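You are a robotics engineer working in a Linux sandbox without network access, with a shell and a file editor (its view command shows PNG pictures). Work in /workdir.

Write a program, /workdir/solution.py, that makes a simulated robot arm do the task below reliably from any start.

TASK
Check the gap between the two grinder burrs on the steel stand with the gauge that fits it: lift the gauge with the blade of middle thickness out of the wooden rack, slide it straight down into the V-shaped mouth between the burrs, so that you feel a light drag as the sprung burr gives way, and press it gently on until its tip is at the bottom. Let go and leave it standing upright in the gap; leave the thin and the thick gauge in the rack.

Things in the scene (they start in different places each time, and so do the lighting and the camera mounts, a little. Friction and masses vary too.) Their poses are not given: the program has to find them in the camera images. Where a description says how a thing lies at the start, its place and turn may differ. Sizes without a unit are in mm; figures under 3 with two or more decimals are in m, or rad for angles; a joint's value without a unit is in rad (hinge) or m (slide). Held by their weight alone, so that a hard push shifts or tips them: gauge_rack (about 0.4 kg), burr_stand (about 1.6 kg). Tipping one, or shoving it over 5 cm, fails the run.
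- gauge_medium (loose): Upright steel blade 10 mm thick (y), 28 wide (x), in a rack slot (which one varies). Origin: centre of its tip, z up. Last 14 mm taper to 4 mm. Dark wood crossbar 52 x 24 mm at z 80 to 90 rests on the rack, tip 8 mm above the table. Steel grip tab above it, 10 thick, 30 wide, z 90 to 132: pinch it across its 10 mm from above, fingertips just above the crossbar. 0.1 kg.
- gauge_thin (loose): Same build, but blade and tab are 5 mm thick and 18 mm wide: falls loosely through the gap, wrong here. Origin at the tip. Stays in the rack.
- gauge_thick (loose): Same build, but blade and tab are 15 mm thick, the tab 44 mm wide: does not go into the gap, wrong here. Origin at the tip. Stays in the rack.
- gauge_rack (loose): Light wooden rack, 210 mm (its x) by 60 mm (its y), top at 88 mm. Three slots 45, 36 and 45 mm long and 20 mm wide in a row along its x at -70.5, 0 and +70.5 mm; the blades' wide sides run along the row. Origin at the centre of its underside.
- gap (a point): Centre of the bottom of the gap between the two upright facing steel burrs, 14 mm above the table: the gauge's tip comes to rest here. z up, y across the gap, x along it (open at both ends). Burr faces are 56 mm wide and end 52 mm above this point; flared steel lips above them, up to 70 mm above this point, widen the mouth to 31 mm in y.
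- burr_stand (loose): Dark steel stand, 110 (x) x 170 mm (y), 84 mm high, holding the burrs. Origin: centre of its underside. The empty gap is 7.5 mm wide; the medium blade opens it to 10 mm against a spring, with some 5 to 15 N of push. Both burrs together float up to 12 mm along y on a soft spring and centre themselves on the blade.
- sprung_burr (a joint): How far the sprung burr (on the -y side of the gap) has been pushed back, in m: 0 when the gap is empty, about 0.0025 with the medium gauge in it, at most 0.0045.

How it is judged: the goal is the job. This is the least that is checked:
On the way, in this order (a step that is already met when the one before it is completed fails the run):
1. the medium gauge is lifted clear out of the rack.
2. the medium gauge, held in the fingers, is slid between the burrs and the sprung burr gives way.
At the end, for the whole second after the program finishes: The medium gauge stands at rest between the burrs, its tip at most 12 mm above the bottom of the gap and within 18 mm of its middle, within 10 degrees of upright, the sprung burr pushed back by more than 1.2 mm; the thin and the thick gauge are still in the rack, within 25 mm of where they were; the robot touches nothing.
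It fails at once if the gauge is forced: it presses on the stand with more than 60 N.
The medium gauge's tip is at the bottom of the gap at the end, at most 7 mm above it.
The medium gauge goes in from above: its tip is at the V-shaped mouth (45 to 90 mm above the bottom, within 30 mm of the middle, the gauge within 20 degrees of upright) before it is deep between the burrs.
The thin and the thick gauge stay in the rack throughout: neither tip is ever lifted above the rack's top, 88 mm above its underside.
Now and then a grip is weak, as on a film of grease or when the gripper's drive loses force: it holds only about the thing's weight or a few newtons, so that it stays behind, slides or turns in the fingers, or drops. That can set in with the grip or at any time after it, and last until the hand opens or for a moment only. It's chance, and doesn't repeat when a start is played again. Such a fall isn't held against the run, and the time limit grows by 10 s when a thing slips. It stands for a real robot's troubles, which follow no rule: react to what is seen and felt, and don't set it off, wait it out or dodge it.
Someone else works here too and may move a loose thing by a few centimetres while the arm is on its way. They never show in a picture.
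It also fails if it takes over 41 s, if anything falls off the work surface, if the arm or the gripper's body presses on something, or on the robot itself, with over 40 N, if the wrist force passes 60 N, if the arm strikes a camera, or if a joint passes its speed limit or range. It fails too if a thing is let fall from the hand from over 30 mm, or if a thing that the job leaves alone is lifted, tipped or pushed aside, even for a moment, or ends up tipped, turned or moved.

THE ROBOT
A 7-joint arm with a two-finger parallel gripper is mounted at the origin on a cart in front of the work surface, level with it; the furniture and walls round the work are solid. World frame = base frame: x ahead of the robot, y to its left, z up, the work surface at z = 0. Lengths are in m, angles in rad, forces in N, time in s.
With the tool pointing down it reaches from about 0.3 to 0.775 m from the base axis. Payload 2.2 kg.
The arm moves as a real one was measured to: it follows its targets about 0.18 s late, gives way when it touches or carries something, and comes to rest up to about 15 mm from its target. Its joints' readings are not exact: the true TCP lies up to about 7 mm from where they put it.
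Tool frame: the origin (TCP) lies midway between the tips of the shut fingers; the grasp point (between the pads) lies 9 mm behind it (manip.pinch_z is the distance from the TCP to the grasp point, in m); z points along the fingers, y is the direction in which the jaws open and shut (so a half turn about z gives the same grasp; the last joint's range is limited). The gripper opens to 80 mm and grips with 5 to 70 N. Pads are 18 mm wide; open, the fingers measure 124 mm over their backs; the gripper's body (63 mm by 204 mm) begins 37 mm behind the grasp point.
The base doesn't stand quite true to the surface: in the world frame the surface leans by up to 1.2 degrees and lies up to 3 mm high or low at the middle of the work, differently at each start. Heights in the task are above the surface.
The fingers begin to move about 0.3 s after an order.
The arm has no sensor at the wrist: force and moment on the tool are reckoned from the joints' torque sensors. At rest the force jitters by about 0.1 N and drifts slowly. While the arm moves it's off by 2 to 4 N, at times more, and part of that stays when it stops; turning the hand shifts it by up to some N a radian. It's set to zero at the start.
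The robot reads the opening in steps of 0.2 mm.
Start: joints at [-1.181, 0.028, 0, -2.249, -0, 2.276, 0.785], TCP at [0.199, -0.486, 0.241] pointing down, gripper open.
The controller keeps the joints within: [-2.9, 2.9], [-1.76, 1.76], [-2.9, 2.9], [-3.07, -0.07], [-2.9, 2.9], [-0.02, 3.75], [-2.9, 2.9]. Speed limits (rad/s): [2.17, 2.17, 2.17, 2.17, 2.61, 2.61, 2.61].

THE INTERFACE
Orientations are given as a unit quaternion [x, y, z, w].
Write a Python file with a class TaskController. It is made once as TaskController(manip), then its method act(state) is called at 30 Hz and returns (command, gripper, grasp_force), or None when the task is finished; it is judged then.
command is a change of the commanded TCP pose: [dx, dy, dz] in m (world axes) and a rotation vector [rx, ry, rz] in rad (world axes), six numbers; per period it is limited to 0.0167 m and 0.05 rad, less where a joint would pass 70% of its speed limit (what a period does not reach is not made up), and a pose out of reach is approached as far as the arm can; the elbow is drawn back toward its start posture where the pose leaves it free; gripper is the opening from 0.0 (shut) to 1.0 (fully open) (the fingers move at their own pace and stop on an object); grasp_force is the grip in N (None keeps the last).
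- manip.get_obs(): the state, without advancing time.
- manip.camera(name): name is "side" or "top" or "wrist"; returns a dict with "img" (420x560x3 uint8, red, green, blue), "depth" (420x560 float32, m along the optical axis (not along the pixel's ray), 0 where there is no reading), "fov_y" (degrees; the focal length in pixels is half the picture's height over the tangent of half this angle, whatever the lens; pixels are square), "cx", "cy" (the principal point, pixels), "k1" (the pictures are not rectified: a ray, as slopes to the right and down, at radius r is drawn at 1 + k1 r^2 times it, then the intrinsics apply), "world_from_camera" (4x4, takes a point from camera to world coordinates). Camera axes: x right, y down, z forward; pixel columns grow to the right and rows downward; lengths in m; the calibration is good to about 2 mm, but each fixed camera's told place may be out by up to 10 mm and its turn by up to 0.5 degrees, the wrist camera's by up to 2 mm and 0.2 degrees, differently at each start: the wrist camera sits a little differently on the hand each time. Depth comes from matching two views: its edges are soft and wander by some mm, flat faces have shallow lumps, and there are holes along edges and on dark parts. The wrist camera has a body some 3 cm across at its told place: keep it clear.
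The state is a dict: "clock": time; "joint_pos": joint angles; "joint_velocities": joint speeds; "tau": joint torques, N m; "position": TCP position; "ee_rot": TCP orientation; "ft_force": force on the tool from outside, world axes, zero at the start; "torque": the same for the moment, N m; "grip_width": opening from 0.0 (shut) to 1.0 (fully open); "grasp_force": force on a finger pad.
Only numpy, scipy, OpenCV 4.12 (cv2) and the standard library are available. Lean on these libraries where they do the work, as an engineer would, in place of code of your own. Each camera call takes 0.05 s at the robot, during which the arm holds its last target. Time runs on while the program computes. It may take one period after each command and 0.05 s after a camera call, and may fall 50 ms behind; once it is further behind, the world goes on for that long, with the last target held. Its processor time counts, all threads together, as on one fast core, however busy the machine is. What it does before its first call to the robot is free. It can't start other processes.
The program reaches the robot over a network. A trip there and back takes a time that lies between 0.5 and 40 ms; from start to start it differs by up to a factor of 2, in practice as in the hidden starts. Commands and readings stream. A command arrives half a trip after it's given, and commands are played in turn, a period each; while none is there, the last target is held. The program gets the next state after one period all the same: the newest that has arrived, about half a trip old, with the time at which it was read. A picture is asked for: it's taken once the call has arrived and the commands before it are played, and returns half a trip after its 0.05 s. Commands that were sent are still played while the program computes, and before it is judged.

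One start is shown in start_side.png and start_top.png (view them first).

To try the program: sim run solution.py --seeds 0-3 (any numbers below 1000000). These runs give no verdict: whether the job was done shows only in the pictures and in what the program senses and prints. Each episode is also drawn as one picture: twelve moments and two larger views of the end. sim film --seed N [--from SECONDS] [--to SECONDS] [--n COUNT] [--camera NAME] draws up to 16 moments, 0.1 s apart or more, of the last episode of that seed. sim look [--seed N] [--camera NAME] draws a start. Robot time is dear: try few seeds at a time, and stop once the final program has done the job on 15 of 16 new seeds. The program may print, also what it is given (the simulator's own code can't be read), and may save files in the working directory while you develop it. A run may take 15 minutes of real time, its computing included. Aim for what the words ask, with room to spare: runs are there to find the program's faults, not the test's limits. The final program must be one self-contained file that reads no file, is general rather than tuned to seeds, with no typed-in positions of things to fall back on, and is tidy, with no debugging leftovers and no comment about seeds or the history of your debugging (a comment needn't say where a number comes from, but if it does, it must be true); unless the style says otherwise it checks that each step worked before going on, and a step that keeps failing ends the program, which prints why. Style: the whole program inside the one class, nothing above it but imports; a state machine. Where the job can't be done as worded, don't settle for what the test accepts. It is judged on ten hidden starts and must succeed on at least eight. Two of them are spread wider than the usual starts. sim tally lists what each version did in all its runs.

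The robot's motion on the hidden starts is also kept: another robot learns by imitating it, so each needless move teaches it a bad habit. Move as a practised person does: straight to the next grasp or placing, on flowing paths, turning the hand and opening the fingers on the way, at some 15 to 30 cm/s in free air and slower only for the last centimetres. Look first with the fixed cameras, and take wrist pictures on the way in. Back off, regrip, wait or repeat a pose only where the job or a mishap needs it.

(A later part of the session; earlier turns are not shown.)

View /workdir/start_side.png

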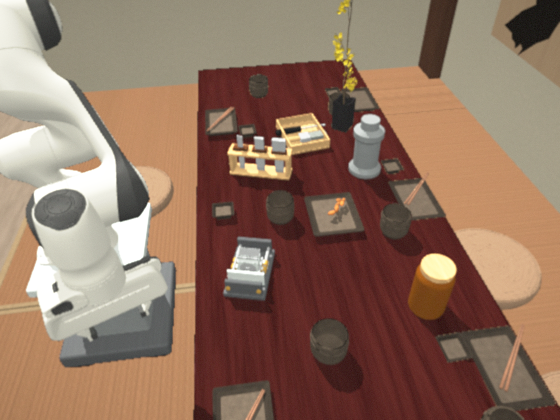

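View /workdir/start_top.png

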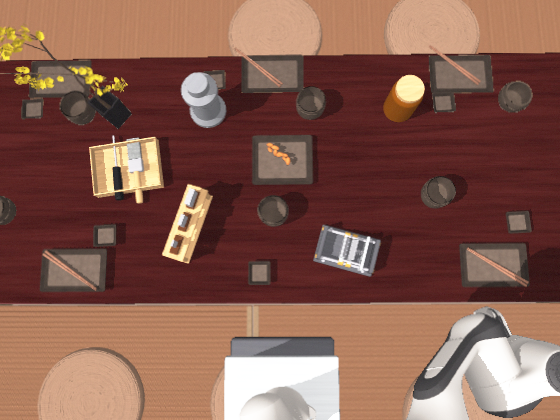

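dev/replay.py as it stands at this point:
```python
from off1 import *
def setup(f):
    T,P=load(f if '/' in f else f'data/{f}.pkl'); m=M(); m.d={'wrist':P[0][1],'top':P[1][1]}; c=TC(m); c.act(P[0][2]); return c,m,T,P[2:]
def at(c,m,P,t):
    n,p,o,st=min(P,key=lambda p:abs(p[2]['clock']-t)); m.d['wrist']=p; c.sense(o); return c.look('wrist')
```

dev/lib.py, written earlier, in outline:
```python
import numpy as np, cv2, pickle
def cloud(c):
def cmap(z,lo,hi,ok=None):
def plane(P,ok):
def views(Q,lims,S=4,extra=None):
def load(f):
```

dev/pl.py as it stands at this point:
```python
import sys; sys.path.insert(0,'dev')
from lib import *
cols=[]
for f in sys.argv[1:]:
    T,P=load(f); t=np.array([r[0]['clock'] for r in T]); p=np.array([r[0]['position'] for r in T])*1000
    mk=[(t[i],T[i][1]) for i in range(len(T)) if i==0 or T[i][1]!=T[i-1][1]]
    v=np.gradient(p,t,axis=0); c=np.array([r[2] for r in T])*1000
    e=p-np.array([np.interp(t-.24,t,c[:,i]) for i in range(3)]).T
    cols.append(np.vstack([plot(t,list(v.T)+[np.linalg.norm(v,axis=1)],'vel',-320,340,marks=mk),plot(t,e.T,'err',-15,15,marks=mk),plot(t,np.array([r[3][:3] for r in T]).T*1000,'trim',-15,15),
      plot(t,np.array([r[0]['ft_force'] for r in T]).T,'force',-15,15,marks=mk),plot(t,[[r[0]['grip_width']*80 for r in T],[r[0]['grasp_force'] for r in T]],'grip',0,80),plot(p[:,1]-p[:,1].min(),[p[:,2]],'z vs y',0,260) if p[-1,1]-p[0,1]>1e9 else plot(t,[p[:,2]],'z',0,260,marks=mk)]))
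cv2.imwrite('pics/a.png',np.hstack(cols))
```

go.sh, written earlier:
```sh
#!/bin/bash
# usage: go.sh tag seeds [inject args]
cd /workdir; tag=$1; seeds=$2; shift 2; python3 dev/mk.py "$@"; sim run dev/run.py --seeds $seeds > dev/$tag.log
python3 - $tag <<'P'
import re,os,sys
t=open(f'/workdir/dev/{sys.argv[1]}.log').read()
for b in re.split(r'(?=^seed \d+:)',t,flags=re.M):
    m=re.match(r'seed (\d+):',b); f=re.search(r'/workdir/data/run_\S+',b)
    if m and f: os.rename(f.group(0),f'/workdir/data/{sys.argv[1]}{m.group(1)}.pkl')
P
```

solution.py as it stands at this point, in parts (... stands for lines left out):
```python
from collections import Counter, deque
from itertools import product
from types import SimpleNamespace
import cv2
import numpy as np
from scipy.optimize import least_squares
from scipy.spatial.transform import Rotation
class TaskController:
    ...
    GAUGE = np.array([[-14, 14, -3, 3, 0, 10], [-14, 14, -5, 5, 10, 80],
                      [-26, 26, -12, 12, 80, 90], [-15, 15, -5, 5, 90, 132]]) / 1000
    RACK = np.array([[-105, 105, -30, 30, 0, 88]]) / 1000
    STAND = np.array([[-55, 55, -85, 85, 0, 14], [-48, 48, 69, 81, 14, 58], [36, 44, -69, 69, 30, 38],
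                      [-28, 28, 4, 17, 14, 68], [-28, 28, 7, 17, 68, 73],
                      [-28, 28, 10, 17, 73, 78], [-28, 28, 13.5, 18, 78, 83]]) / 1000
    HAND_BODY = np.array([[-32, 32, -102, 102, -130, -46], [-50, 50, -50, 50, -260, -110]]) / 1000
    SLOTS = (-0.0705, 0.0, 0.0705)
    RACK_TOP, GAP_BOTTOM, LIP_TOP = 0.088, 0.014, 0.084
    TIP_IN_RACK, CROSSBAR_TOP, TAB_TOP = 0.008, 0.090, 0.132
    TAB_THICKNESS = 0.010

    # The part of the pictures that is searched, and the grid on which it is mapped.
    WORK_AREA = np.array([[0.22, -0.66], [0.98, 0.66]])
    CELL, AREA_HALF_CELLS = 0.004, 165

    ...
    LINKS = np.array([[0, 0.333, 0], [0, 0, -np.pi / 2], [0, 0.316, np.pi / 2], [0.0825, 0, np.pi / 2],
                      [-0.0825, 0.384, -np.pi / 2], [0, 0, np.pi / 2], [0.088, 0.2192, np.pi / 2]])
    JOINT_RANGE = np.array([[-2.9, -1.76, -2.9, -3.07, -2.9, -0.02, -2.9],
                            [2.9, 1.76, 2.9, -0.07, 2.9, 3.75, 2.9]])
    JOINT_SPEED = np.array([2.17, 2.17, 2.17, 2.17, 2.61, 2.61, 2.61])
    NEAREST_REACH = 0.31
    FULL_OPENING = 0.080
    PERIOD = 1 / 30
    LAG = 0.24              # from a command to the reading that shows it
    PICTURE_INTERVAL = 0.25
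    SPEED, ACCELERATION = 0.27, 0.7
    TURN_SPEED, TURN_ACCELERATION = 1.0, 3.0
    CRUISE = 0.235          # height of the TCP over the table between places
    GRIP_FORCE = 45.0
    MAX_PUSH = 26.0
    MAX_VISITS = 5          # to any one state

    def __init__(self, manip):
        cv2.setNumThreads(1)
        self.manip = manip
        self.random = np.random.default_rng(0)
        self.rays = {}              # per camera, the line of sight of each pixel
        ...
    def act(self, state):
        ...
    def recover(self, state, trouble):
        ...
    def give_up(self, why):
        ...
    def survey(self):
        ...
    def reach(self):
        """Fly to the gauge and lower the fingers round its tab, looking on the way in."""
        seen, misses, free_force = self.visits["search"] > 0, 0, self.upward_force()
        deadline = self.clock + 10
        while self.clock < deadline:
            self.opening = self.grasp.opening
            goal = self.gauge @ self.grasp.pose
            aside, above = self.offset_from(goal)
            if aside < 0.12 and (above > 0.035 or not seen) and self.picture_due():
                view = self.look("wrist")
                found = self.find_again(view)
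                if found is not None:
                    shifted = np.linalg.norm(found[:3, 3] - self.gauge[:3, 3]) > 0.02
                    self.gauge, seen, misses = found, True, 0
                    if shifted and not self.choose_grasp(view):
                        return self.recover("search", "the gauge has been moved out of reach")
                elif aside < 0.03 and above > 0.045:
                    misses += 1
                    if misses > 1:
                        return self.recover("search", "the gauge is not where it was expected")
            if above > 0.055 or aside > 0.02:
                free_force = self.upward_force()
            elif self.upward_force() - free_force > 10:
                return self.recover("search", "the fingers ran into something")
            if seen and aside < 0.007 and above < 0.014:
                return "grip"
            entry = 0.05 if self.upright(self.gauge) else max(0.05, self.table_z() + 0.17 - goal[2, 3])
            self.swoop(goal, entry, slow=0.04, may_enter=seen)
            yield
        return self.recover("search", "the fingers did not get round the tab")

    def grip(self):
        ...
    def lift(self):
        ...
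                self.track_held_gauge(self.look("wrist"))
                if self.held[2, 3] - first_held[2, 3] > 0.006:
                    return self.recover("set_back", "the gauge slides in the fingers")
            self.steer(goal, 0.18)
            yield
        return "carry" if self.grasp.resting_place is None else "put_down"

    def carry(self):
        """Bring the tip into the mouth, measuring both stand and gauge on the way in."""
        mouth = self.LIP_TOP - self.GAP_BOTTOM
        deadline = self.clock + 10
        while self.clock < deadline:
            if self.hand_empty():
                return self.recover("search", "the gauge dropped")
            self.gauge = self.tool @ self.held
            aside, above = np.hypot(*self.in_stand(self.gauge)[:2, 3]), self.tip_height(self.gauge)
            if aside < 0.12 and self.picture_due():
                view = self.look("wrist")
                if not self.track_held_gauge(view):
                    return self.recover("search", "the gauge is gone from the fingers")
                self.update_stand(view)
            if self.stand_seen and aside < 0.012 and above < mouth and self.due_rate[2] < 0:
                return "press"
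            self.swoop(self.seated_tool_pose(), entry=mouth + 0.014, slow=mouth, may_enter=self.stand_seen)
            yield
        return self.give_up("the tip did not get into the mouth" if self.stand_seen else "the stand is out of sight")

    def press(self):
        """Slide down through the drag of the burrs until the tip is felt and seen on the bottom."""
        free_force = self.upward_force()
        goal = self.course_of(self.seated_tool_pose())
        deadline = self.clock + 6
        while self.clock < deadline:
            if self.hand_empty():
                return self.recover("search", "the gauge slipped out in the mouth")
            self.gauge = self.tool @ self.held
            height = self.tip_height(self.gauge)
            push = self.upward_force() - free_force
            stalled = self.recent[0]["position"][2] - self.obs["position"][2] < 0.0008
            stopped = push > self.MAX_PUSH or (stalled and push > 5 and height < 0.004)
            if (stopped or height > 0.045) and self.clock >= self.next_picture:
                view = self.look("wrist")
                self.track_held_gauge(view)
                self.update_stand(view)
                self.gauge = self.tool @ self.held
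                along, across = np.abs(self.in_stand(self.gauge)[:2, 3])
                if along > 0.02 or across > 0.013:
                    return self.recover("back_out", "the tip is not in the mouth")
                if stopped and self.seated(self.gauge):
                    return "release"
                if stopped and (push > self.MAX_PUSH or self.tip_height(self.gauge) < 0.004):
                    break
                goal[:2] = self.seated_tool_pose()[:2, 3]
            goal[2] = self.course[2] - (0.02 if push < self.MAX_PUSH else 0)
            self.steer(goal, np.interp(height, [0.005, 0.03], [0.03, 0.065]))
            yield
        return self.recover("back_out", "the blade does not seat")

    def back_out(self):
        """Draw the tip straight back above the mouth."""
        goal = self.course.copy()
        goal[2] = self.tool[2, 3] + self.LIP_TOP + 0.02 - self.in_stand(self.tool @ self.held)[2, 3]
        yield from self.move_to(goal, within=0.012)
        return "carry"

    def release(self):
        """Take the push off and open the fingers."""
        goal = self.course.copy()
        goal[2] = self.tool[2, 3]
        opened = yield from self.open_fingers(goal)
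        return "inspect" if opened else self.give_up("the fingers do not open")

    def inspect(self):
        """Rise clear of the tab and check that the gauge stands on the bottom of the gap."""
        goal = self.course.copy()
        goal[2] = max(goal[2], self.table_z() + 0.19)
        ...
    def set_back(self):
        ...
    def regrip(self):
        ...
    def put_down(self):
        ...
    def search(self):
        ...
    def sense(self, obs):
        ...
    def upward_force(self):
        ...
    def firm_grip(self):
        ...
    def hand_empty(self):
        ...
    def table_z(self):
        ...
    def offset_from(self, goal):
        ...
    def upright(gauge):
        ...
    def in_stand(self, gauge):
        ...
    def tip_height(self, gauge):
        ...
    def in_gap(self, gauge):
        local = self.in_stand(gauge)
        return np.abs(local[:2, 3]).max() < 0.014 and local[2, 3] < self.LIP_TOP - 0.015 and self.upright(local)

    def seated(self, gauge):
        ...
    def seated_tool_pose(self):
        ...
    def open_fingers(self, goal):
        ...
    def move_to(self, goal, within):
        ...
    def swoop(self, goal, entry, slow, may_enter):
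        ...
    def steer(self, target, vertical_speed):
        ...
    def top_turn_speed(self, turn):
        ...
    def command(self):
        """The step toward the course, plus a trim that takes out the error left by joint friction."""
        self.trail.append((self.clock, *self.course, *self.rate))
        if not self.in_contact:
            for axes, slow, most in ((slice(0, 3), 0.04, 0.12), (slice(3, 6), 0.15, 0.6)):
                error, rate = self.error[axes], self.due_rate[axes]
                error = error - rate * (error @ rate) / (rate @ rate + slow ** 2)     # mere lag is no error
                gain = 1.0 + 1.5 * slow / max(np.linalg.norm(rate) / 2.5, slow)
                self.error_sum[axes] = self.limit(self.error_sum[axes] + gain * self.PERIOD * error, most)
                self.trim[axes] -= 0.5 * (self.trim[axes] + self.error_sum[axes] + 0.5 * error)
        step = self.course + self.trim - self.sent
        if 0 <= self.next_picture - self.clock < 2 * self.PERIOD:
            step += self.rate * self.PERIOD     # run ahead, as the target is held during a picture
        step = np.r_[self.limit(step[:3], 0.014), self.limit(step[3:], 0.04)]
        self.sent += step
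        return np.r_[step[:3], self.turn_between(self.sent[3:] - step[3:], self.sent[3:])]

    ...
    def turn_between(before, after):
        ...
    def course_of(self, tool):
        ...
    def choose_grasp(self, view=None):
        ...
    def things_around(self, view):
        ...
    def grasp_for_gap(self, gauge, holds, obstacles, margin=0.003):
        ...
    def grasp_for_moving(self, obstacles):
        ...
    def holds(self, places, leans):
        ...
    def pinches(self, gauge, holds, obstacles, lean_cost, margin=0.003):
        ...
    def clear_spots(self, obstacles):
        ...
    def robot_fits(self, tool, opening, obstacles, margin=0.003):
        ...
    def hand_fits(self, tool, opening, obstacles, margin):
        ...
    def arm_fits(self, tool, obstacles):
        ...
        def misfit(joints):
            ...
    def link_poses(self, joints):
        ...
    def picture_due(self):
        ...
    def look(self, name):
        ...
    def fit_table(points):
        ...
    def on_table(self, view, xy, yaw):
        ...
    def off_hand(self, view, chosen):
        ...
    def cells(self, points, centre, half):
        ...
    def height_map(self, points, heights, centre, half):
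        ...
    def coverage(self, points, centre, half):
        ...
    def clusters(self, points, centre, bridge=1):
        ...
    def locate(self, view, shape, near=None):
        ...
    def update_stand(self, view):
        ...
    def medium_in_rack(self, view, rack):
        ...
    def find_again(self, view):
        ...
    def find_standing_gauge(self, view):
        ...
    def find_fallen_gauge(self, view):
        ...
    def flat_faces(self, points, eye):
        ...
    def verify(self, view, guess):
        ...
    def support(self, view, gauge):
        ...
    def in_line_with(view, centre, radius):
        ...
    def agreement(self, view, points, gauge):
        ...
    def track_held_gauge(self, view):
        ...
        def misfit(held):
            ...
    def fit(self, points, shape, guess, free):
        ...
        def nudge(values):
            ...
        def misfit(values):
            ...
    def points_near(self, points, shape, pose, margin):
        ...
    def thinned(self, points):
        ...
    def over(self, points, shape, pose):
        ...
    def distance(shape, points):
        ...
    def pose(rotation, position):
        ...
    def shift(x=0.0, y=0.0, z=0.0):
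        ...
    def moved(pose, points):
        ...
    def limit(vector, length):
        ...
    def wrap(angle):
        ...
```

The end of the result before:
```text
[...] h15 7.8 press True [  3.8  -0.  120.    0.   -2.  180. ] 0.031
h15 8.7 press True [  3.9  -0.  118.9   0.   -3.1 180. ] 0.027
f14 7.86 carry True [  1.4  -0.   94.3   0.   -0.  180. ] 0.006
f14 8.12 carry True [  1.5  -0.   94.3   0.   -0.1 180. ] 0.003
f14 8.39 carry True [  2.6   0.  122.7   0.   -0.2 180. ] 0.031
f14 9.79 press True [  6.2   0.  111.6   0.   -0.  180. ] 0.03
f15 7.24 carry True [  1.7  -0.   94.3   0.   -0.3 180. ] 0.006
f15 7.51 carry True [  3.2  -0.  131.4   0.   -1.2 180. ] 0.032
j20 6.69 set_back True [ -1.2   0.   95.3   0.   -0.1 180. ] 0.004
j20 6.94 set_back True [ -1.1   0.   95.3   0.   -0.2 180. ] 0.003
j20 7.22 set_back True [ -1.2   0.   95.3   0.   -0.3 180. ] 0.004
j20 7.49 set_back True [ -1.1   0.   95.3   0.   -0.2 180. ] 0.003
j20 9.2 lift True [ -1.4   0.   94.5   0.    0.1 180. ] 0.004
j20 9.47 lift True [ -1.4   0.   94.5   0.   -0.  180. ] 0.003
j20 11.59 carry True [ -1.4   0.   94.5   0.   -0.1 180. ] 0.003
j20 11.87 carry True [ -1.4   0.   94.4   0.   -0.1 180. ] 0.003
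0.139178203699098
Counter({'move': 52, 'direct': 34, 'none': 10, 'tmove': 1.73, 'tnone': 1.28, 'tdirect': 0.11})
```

```bash
cd /workdir; dev/go.sh m 15 near 0.04 0.6 18; grep -v -e ' held ' -e ' locate ' -e 'standing \[' dev/m.log; awk 'length>120{print FNR": "length}' solution.py; grep -n -i -e dbg -e seed solution.py; sim run solution.py --seeds 200-207
```

```text
seed 15: ran (12.27 s, 0.17 s of it while the program computed)
  peaks (forces smoothed over 0.04 s; joint_speed as a share of its limit): {'wrist_N': 11.93, 'joint_speed': 0.29}
  printed:
    /workdir/data/run_1799219956109_2844.pkl
         0.00 grasp True (array([  0.,   0.,  95.,   0.,   0., 180.]), 0.044000000000000004, None) 0.01s
    0.00 reach  tcp [ 200. -486.  242.] w 80.0 F 0.0
    4.20 grip  tcp [541. 159. 118.] w 43.9 F 0.0
    4.93 lift  tcp [542. 157. 105.] w 9.7 F 45.0
    5.73 carry  tcp [545. 158. 187.] w 9.7 F 45.0
       INJECT
    7.63 press  tcp [476. -99. 171.] w 17.7 F 0.0
    9.60 release  tcp [ 479. -105.  102.] w 9.7 F 45.3
    10.10 inspect  tcp [ 479. -105.  102.] w 17.2 F 0.5
    10.9 s: done, the tip is -0.2 mm above the bottom.
    10.90 None  tcp [ 475. -103.  178.] w 43.9 F 0.0
seed 15 drawn, picture: /workdir/pics/film_54_15.png
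1 run
seed 200: ran (12.98 s, 0.17 s of it while the program computed)
  peaks (forces smoothed over 0.04 s; joint_speed as a share of its limit): {'wrist_N': 10.22, 'joint_speed': 0.32}
  printed:
    11.6 s: done, the tip is 0.2 mm above the bottom.
seed 201: ran (12.8 s, 0.17 s of it while the program computed)
  peaks (forces smoothed over 0.04 s; joint_speed as a share of its limit): {'wrist_N': 9.23, 'joint_speed': 0.37}
  printed:
    11.4 s: done, the tip is -0.3 mm above the bottom.
seed 202: ran (14.36 s, 0.2 s of it while the program computed)
  peaks (forces smoothed over 0.04 s; joint_speed as a share of its limit): {'wrist_N': 11.39, 'joint_speed': 0.31}
  printed:
    5.4 s, lift: the grip went weak.
    13.0 s: done, the tip is -0.5 mm above the bottom.
seed 203: stopped at 10.47 s: the force at the wrist passed 60 N (10.47 s, 0.17 s of it while the program computed)
  peaks (forces smoothed over 0.04 s; joint_speed as a share of its limit): {'wrist_N': 60.0, 'joint_speed': 0.31}; upsets: ['burr_stand was moved 23 mm at 8.0 s']
seed 204: ran (12.09 s, 0.2 s of it while the program computed)
  peaks (forces smoothed over 0.04 s; joint_speed as a share of its limit): {'wrist_N': 9.95, 'joint_speed': 0.31}
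  printed:
    10.7 s: done, the tip is -0.3 mm above the bottom.
seed 205: ran (12.27 s, 0.17 s of it while the program computed)
  peaks (forces smoothed over 0.04 s; joint_speed as a share of its limit): {'wrist_N': 9.46, 'joint_speed': 0.32}; upsets: ['burr_stand was moved 21 mm at 7.6 s']
  printed:
    10.9 s: done, the tip is -0.0 mm above the bottom.
seed 206: ran (13.07 s, 0.17 s of it while the program computed)
  peaks (forces smoothed over 0.04 s; joint_speed as a share of its limit): {'wrist_N': 10.62, 'joint_speed': 0.3}; upsets: ['burr_stand was moved 22 mm at 7.9 s']
  printed:
    11.7 s: done, the tip is -0.1 mm above the bottom.
seed 207: ran (13.23 s, 0.14 s of it while the program computed)
  peaks (forces smoothed over 0.04 s; joint_speed as a share of its limit): {'wrist_N': 10.67, 'joint_speed': 0.32}; upsets: ['burr_stand was moved 16 mm at 1.1 s']
  printed:
    11.9 s: done, the tip is -0.0 mm above the bottom.
seed 200 drawn, picture: /workdir/pics/film_62_200.png
seed 201 drawn, picture: /workdir/pics/film_62_201.png
seed 202 drawn, picture: /workdir/pics/film_62_202.png
seed 203 drawn, picture: /workdir/pics/film_62_203.png
seed 204 drawn, picture: /workdir/pics/film_62_204.png
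seed 205 drawn, picture: /workdir/pics/film_62_205.png
seed 206 drawn, picture: /workdir/pics/film_62_206.png
seed 207 drawn, picture: /workdir/pics/film_62_207.png
8 run
```

```bash
cd /workdir; sim film --seed 203 --from 7.7 --to 10.4 --n 16 --camera wrist; dev/go.sh n 203; cat dev/n.log | tail -40
```

```text
picture: /workdir/pics/part_1_203.png
         0.00 locate [457.3 252.1  -1.  -13.7  -0.2  -0.1]
         0.00 locate [ 471.4 -155.     0.2   -6.8   -0.2   -0.1]
         0.00 grasp True (array([  0.,   0.,  95.,   0.,   0., 180.]), 0.044000000000000004, None) 0.01s
    0.00 reach  tcp [ 200. -486.  242.] w 80.0 F 0.0
         3.19 standing [535.6 216.1   7.2 -13.2  -1.7  -0.7]
         3.19 grasp True (array([  0.,   0.,  95.,   0.,   0., 180.]), 0.044000000000000004, None) 0.01s
         3.46 standing [535.9 216.9   7.3 -14.4  -1.7  -0.6]
         3.73 standing [535.2 218.2   7.2 -13.6  -1.7  -0.5]
         3.99 standing [534.7 218.2   7.2 -16.3  -1.7  -0.4]
    4.39 grip  tcp [534. 219. 114.] w 43.9 F 0.0
    5.12 lift  tcp [534. 220. 101.] w 9.7 F 44.9
         5.49 held [  3.1  -0.   93.3   0.   -0.7 180. ] True
         5.76 held [  3.1   0.   93.1   0.   -0.5 180. ] True
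    5.89 carry  tcp [534. 220. 178.] w 9.7 F 44.9
         7.29 held [  3.    0.   93.3   0.   -0.5 180. ] True
         7.29 locate [ 477.3 -175.     3.8   -9.2   -1.4   -1.2]
         7.56 held [  3.1  -0.   93.2   0.   -0.5 180. ] True
         7.56 locate [ 476.4 -175.4    3.1   -9.2   -1.3   -1.3]
         7.83 held [  3.1  -0.   93.5   0.   -0.4 180. ] True
         7.83 locate [ 475.4 -175.3    2.6   -9.3   -1.2   -1.3]
         8.09 held [  3.1  -0.   93.3   0.   -0.6 180. ] True
         8.09 locate [ 464.4 -154.6    1.8   -9.4   -1.2   -1.3]
         8.36 held [  3.2  -0.   93.3   0.   -0.6 180. ] True
         8.36 locate [ 464.3 -154.5    1.6   -9.    -1.2   -1.3]
         8.62 held [  3.2  -0.   93.2   0.   -1.3 180. ] True
         8.62 locate [ 464.3 -154.     1.4   -9.3   -1.2   -1.3]
         8.89 held [  3.   -0.   93.1   0.   -0.8 180. ] True
         8.89 locate [ 464.  -153.6    1.4   -9.1   -1.2   -1.3]
         9.16 held [  3.1  -0.   93.3   0.   -0.4 180. ] True
         9.16 locate [ 463.8 -153.7    1.3   -9.2   -1.2   -1.2]
         9.43 held [  3.    0.   93.1   0.   -0.5 180. ] True
         9.43 locate [ 463.5 -153.6    1.2   -9.1   -1.1   -1.2]
         9.69 held [  3.   -0.   93.2   0.   -0.4 180. ] True
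         9.69 locate [ 463.4 -153.6    1.1   -9.1   -1.1   -1.2]
         9.96 held [  3.    0.   93.1   0.   -0.7 180. ] True
         9.96 locate [ 463.1 -153.3    0.8   -9.1   -1.    -1.2]
         10.22 held [  3.1   0.   93.    0.   -0.9 180. ] True
         10.22 locate [ 462.9 -153.4    0.7   -9.1   -1.    -1.2]
seed 203 drawn, picture: /workdir/pics/film_63_203.png
1 run
```

```bash
cd /workdir/dev; cat > t13.py <<'E'
from replay import *
T,P=load('data/n203.pkl')
for r in T[::2]:
    if 7.7<r[0]['clock']: print(round(r[0]['clock'],2),r[1],'course',r[2][:3]*1000,'trim',r[3][:3]*1000,'tcp',r[0]['position']*1000,r[0]['ft_force'])
E
python3 t13.py
```

View /workdir/pics/part_1_203.png

```text
7.76 carry course [ 477.8 -170.   192.8] trim [-2.8  3.1  0.9] tcp [ 473.4 -146.1  217.5] [-0.3 -1.9 -1.2]
7.83 carry course [ 477.3 -171.5  187. ] trim [-1.7  3.3  0.5] tcp [ 472.6 -153.   213. ] [-0.1 -0.  -2.4]
7.96 carry course [ 476.8 -172.6  176.7] trim [-1.1  2.   1.6] tcp [ 472.4 -162.9  199.5] [ 0.6 -0.7 -1.9]
8.03 carry course [ 476.7 -172.8  172. ] trim [-0.4  0.5  2. ] tcp [ 472.3 -165.   192.6] [ 1.6 -1.2 -2.9]
8.09 carry course [ 476.2 -172.2  168.1] trim [ 0.2 -0.9  1.9] tcp [ 472.6 -166.2  186.5] [ 1.1 -3.8 -3.5]
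8.22 carry course [ 471.3 -163.1  168.1] trim [-0.4 -1.2  1.5] tcp [ 475.4 -169.1  179.6] [-0.2  0.1  1.4]
8.29 carry course [ 468.6 -158.   165.8] trim [-0.7 -1.2  0.6] tcp [ 475.7 -170.1  179.6] [-3.  -0.7  4.7]
8.36 carry course [ 467.1 -155.1  161.1] trim [-0.5 -2.  -2.5] tcp [ 475.7 -169.8  179.5] [-2.7 -0.8  6.7]
8.49 carry course [ 466.  -152.9  151.8] trim [-2.5 -1.8 -5.6] tcp [ 476.8 -165.   179.1] [-2.4 -1.2 13.3]
8.56 carry course [ 465.8 -152.5  148.1] trim [-3.7 -2.6 -5.4] tcp [ 477.  -162.6  179. ] [-3.7 -1.5 16.9]
8.62 carry course [ 465.7 -152.3  147.5] trim [-5.8 -2.1 -5.1] tcp [ 477.5 -161.1  178.7] [-3.6 -2.3 23.8]
8.76 carry course [ 465.6 -151.9  154.7] trim [-8.5  0.7 -6.7] tcp [ 476.6 -160.3  178.7] [-2.9 -2.3 21.9]
8.82 carry course [ 465.6 -151.9  159.3] trim [-10.5   2.8 -13.4] tcp [ 476.2 -160.6  178.7] [-3.1 -2.1 21.2]
8.89 carry course [ 465.5 -151.7  164. ] trim [-12.3   5.2 -21.6] tcp [ 475.3 -160.4  178.8] [-1.1 -2.5 17.6]
9.03 carry course [ 465.3 -151.5  165.5] trim [-13.8   6.  -16.9] tcp [ 475.1 -158.2  178.7] [-0.5 -2.7 19.8]
9.09 carry course [ 465.2 -151.5  161.7] trim [-15.4   6.3 -15.9] tcp [ 475.1 -156.8  178.7] [ 0.7 -3.2 19.6]
9.16 carry course [ 465.2 -151.5  157. ] trim [-17.1   6.6 -16.6] tcp [ 474.9 -155.4  178.8] [ 1.1 -3.  16.1]
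9.29 carry course [ 465.1 -151.6  147.8] trim [-18.5   6.9 -18.8] tcp [ 474.5 -155.4  178.7] [ 1.8 -3.6 18.4]
9.36 carry course [ 465.1 -151.6  145. ] trim [-19.9   7.5 -18.7] tcp [ 474.4 -155.4  178.6] [ 2.6 -2.6 21.2]
9.43 carry course [ 465.  -151.6  143.9] trim [-21.4   8.2 -19.6] tcp [ 474.5 -155.2  178.4] [ 2.  -3.1 26.2]
9.56 carry course [ 464.9 -151.5  143.1] trim [-23.    8.8 -23.1] tcp [ 474.4 -155.2  178.3] [ 1.8 -3.6 28.7]
9.62 carry course [ 464.9 -151.5  142.5] trim [-24.5   9.4 -29.5] tcp [ 474.4 -155.2  178.3] [ 1.7 -4.1 29.1]
9.69 carry course [ 464.8 -151.5  142.3] trim [-26.    9.8 -39.9] tcp [ 474.3 -155.1  178.2] [ 1.4 -4.4 31. ]
9.82 carry course [ 464.8 -151.5  143.1] trim [-27.6  10.4 -46.7] tcp [ 474.5 -155.1  177.9] [ 1.2 -5.1 36.9]
9.89 carry course [ 464.8 -151.5  143.3] trim [-29.3  11.  -53. ] tcp [ 474.4 -155.1  177.8] [ 0.5 -4.4 39.9]
9.96 carry course [ 464.7 -151.4  144.6] trim [-31.   11.6 -59.3] tcp [ 474.6 -155.   177.6] [-0.3 -3.5 43.6]
10.09 carry course [ 464.5 -151.3  146.6] trim [-32.7  12.2 -64.6] tcp [ 474.7 -155.   177.5] [-1.5 -3.9 47.9]
10.16 carry course [ 464.5 -151.3  146.5] trim [-34.4  12.8 -69.9] tcp [ 474.7 -155.   177.4] [-1.7 -4.1 49.5]
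10.22 carry course [ 464.5 -151.3  146.8] trim [-36.4  13.7 -70.4] tcp [ 474.7 -155.   177.3] [-1.9 -4.3 52.1]
10.36 carry course [ 464.4 -151.4  148.3] trim [-38.   14.2 -77.1] tcp [ 474.8 -154.9  177.2] [-2.3 -4.7 54.9]
10.43 carry course [ 464.4 -151.4  148.5] trim [-39.7  14.8 -82.6] tcp [ 474.7 -154.9  177.2] [-2.  -4.6 55.8]
```

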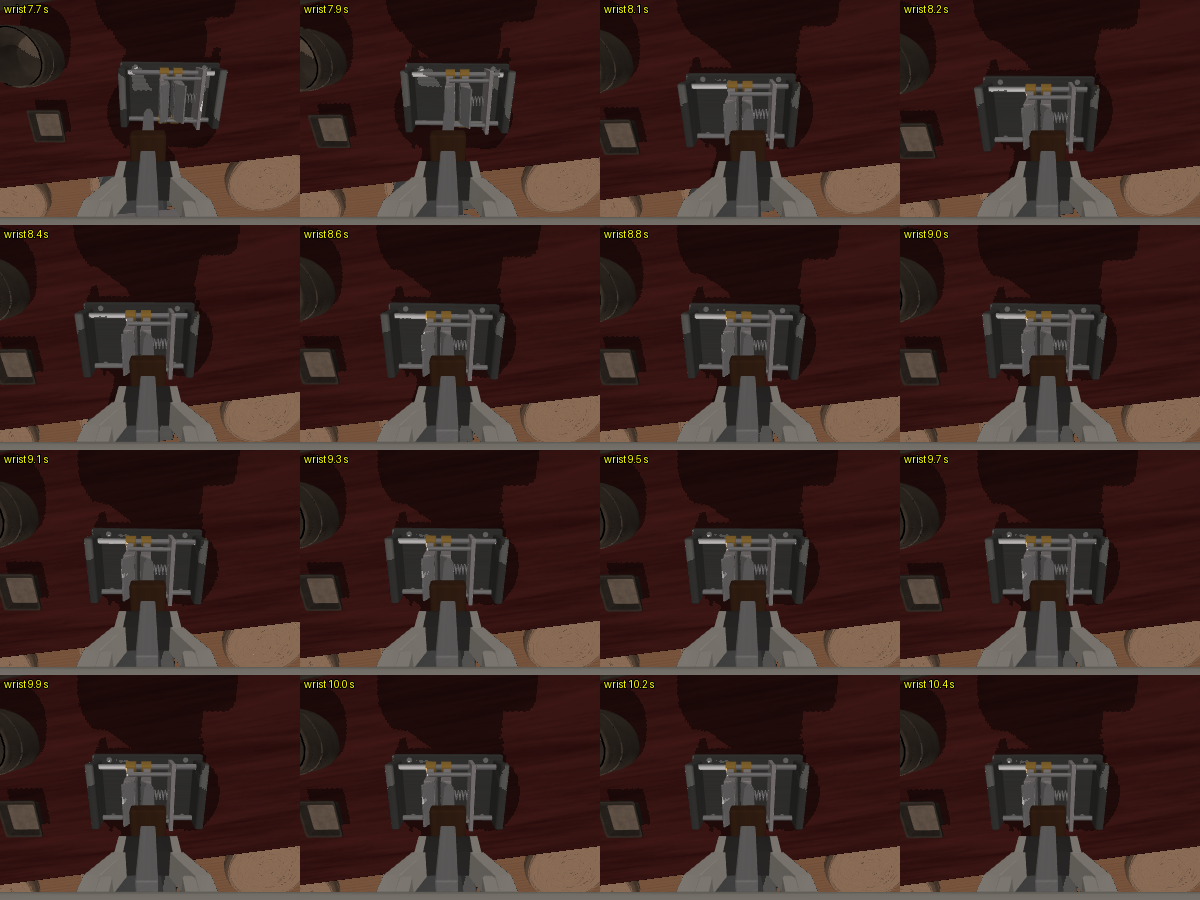

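```bash
cd /workdir; python3 - <<'E'
exec(open('dev/ed.py').read())
between('    def carry(self):','    def press(self):','''    def carry(self):
        """Bring the tip into the mouth, measuring both stand and gauge on the way in."""
        entry = self.MOUTH + 0.014
        free_force, deadline = self.upward_force(), self.clock + 10
        while self.clock < deadline:
            if self.hand_empty():
                return self.recover("search", "the gauge dropped")
            self.gauge = self.tool @ self.held
            aside, above = np.hypot(*self.in_stand(self.gauge)[:2, 3]), self.tip_height(self.gauge)
            if aside < 0.12 and self.picture_due():
                view, before = self.look("wrist"), self.stand
                if not self.track_held_gauge(view):
                    return self.recover("search", "the gauge is gone from the fingers")
                self.update_stand(view)
                along, across = np.abs(self.in_stand(before)[:2, 3])
                if (along > 0.014 or across > 0.007) and self.course[2] < self.seated_tool_pose()[2, 3] + entry:
                    return self.recover("back_out", "the stand has been moved")
            if above > entry + 0.01:
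                free_force = self.upward_force()
            elif self.upward_force() - free_force > self.BUMP:
                return self.recover("back_out", "the tip ran into the stand")
            if self.stand_seen and aside < 0.012 and above < self.MOUTH and self.due_rate[2] < 0:
                return "press"
            self.swoop(self.seated_tool_pose(), entry, slow=self.MOUTH, may_enter=self.stand_seen)
            yield
        return self.give_up("the tip did not get into the mouth" if self.stand_seen else "the stand is out of sight")

''')
rep('''            stopped = push > self.MAX_PUSH or''','''            if height > self.MOUTH - 0.008 and push > self.BUMP:
                return self.recover("back_out", "the tip sits on a lip")
            stopped = push > self.MAX_PUSH or''')
between('    def back_out(self):','    def release(self):','''    def back_out(self):
        """Draw the tip straight back above the mouth."""
        goal, deadline = self.course.copy(), self.clock + 3
        while self.clock < deadline:
            missing = self.MOUTH + 0.006 - self.tip_height(self.tool @ self.held)
            if missing < 0 and self.due_rate[2] > 0:
                return "carry"
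            goal[2] = self.tool[2, 3] + max(missing, 0) + 0.012 - self.trim[2]
            self.steer(goal, 0.15)
            yield
        return self.give_up("the blade does not come out of the gap")

''')
rep("    RACK_TOP, GAP_BOTTOM, LIP_TOP = 0.088, 0.014, 0.084\n","    RACK_TOP, GAP_BOTTOM = 0.088, 0.014\n    MOUTH = 0.070           # top of the lips over the bottom of the gap\n")
rep("local[2, 3] < self.LIP_TOP - 0.015 and","self.tip_height(gauge) < 0.055 and")
rep('''    MAX_PUSH = 26.0
''','''    BUMP = 9.0              # a rise in upward force that means something is in the way
    MAX_PUSH = 26.0
''')
rep("            if above > 0.055 or aside > 0.02:","            if above > 0.055:")
rep("free_force > 10:","free_force > self.BUMP:")
rep("        if not self.in_contact:\n","        if not self.in_contact and self.upward_force() < 1.3 * self.BUMP:\n")
save()
E
grep -n LIP_TOP solution.py; awk 'length>120{print FNR": "length}' solution.py
cd dev; python3 - <<'E'
from lib import *
import glob
for f in sorted(glob.glob('data/[b-m]*.pkl')):
    try: T,P=load(f)
    except Exception: continue
    if not T or len(T[0])<3: continue
    F=np.array([r[0]['ft_force'][2] for r in T]); M=np.array([np.median(F[max(i-4,0):i+1]) for i in range(len(F))]); k=np.array([r[1] in('reach','carry','lift','search') for r in T])
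    print(f[5:-4],M[k].min().round(1),M[k].max().round(1),end=' | ')
E
cd ..; dev/go.sh o 203;  grep -v -e ' held ' -e 'standing \[' dev/o.log; python3 dev/pl.py data/o203.pkl
```

View /workdir/pics/a.png

```text
b4 -2.6 3.6 | b5 -5.0 3.0 | b6 -3.7 2.4 | b7 -3.0 4.9 | c10 -2.6 1.5 | c11 -1.7 3.3 | c8 -3.1 2.9 | c9 -6.3 0.5 | d10 -2.4 2.4 | d11 -1.8 2.9 | d8 -2.9 2.9 | d9 -4.8 0.3 | e12 -3.2 3.6 | e13 -6.5 8.3 | f14 -3.9 1.9 | f15 -1.4 4.8 | g13 -4.5 2.9 | h15 -1.5 6.6 | i16 -2.4 5.4 | i17 -1.4 10.0 | j20 -1.5 3.9 | k21 -2.8 3.0 | l15 -3.7 4.5 | m15 -1.5 3.6 | seed 203: ran (13.42 s, 0.16 s of it while the program computed)
  peaks (forces smoothed over 0.04 s; joint_speed as a share of its limit): {'wrist_N': 13.2, 'joint_speed': 0.31}; upsets: ['burr_stand was moved 23 mm at 8.0 s']
  printed:
    /workdir/data/run_1799220161354_3094.pkl
         0.00 locate [457.3 252.1  -1.  -13.7  -0.2  -0.1]
         0.00 locate [ 471.4 -155.     0.2   -6.8   -0.2   -0.1]
         0.00 grasp True (array([  0.,   0.,  95.,   0.,   0., 180.]), 0.044000000000000004, None) 0.01s
    0.00 reach  tcp [ 200. -486.  242.] w 80.0 F 0.0
         3.18 grasp True (array([ -0.,   0.,  95.,   0.,   0., 180.]), 0.044000000000000004, None) 0.01s
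    4.38 grip  tcp [534. 220. 114.] w 43.9 F 0.0
    5.12 lift  tcp [534. 220. 101.] w 9.7 F 45.1
    5.88 carry  tcp [534. 220. 178.] w 9.7 F 45.1
         7.28 locate [ 476.9 -174.9    3.8   -9.    -1.4   -1.2]
         7.55 locate [ 476.1 -175.3    3.1   -9.5   -1.3   -1.3]
         7.82 locate [ 475.6 -175.4    2.5   -9.2   -1.2   -1.3]
         8.08 locate [ 464.2 -154.5    1.8   -9.    -1.2   -1.3]
    8.1 s, carry: the stand has been moved.
    8.08 back_out  tcp [ 473. -166.  186.] w 9.7 F 45.1
    8.78 carry  tcp [ 477. -172.  186.] w 9.7 F 45.0
         8.85 locate [ 464.3 -154.5    1.6   -9.3   -1.2   -1.3]
         9.12 locate [ 464.5 -154.7    1.7   -9.    -1.2   -1.3]
         9.38 locate [ 464.4 -154.7    1.9   -9.1   -1.2   -1.3]
    9.52 press  tcp [ 464. -152.  177.] w 9.7 F 45.0
         9.65 locate [ 464.4 -153.9    2.    -9.2   -1.3   -1.2]
         10.78 locate [ 464.1 -152.2    2.    -9.3   -1.3   -1.1]
    10.78 release  tcp [ 463. -152.  109.] w 9.7 F 45.6
    11.28 inspect  tcp [ 463. -152.  110.] w 17.2 F 0.3
         12.05 locate [ 464.4 -154.4    1.9   -9.3   -1.2   -1.3]
    12.1 s: done, the tip is 0.3 mm above the bottom.
    12.05 None  tcp [ 466. -151.  182.] w 43.9 F 0.0
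seed 203 drawn, picture: /workdir/pics/film_64_203.png
1 run
```

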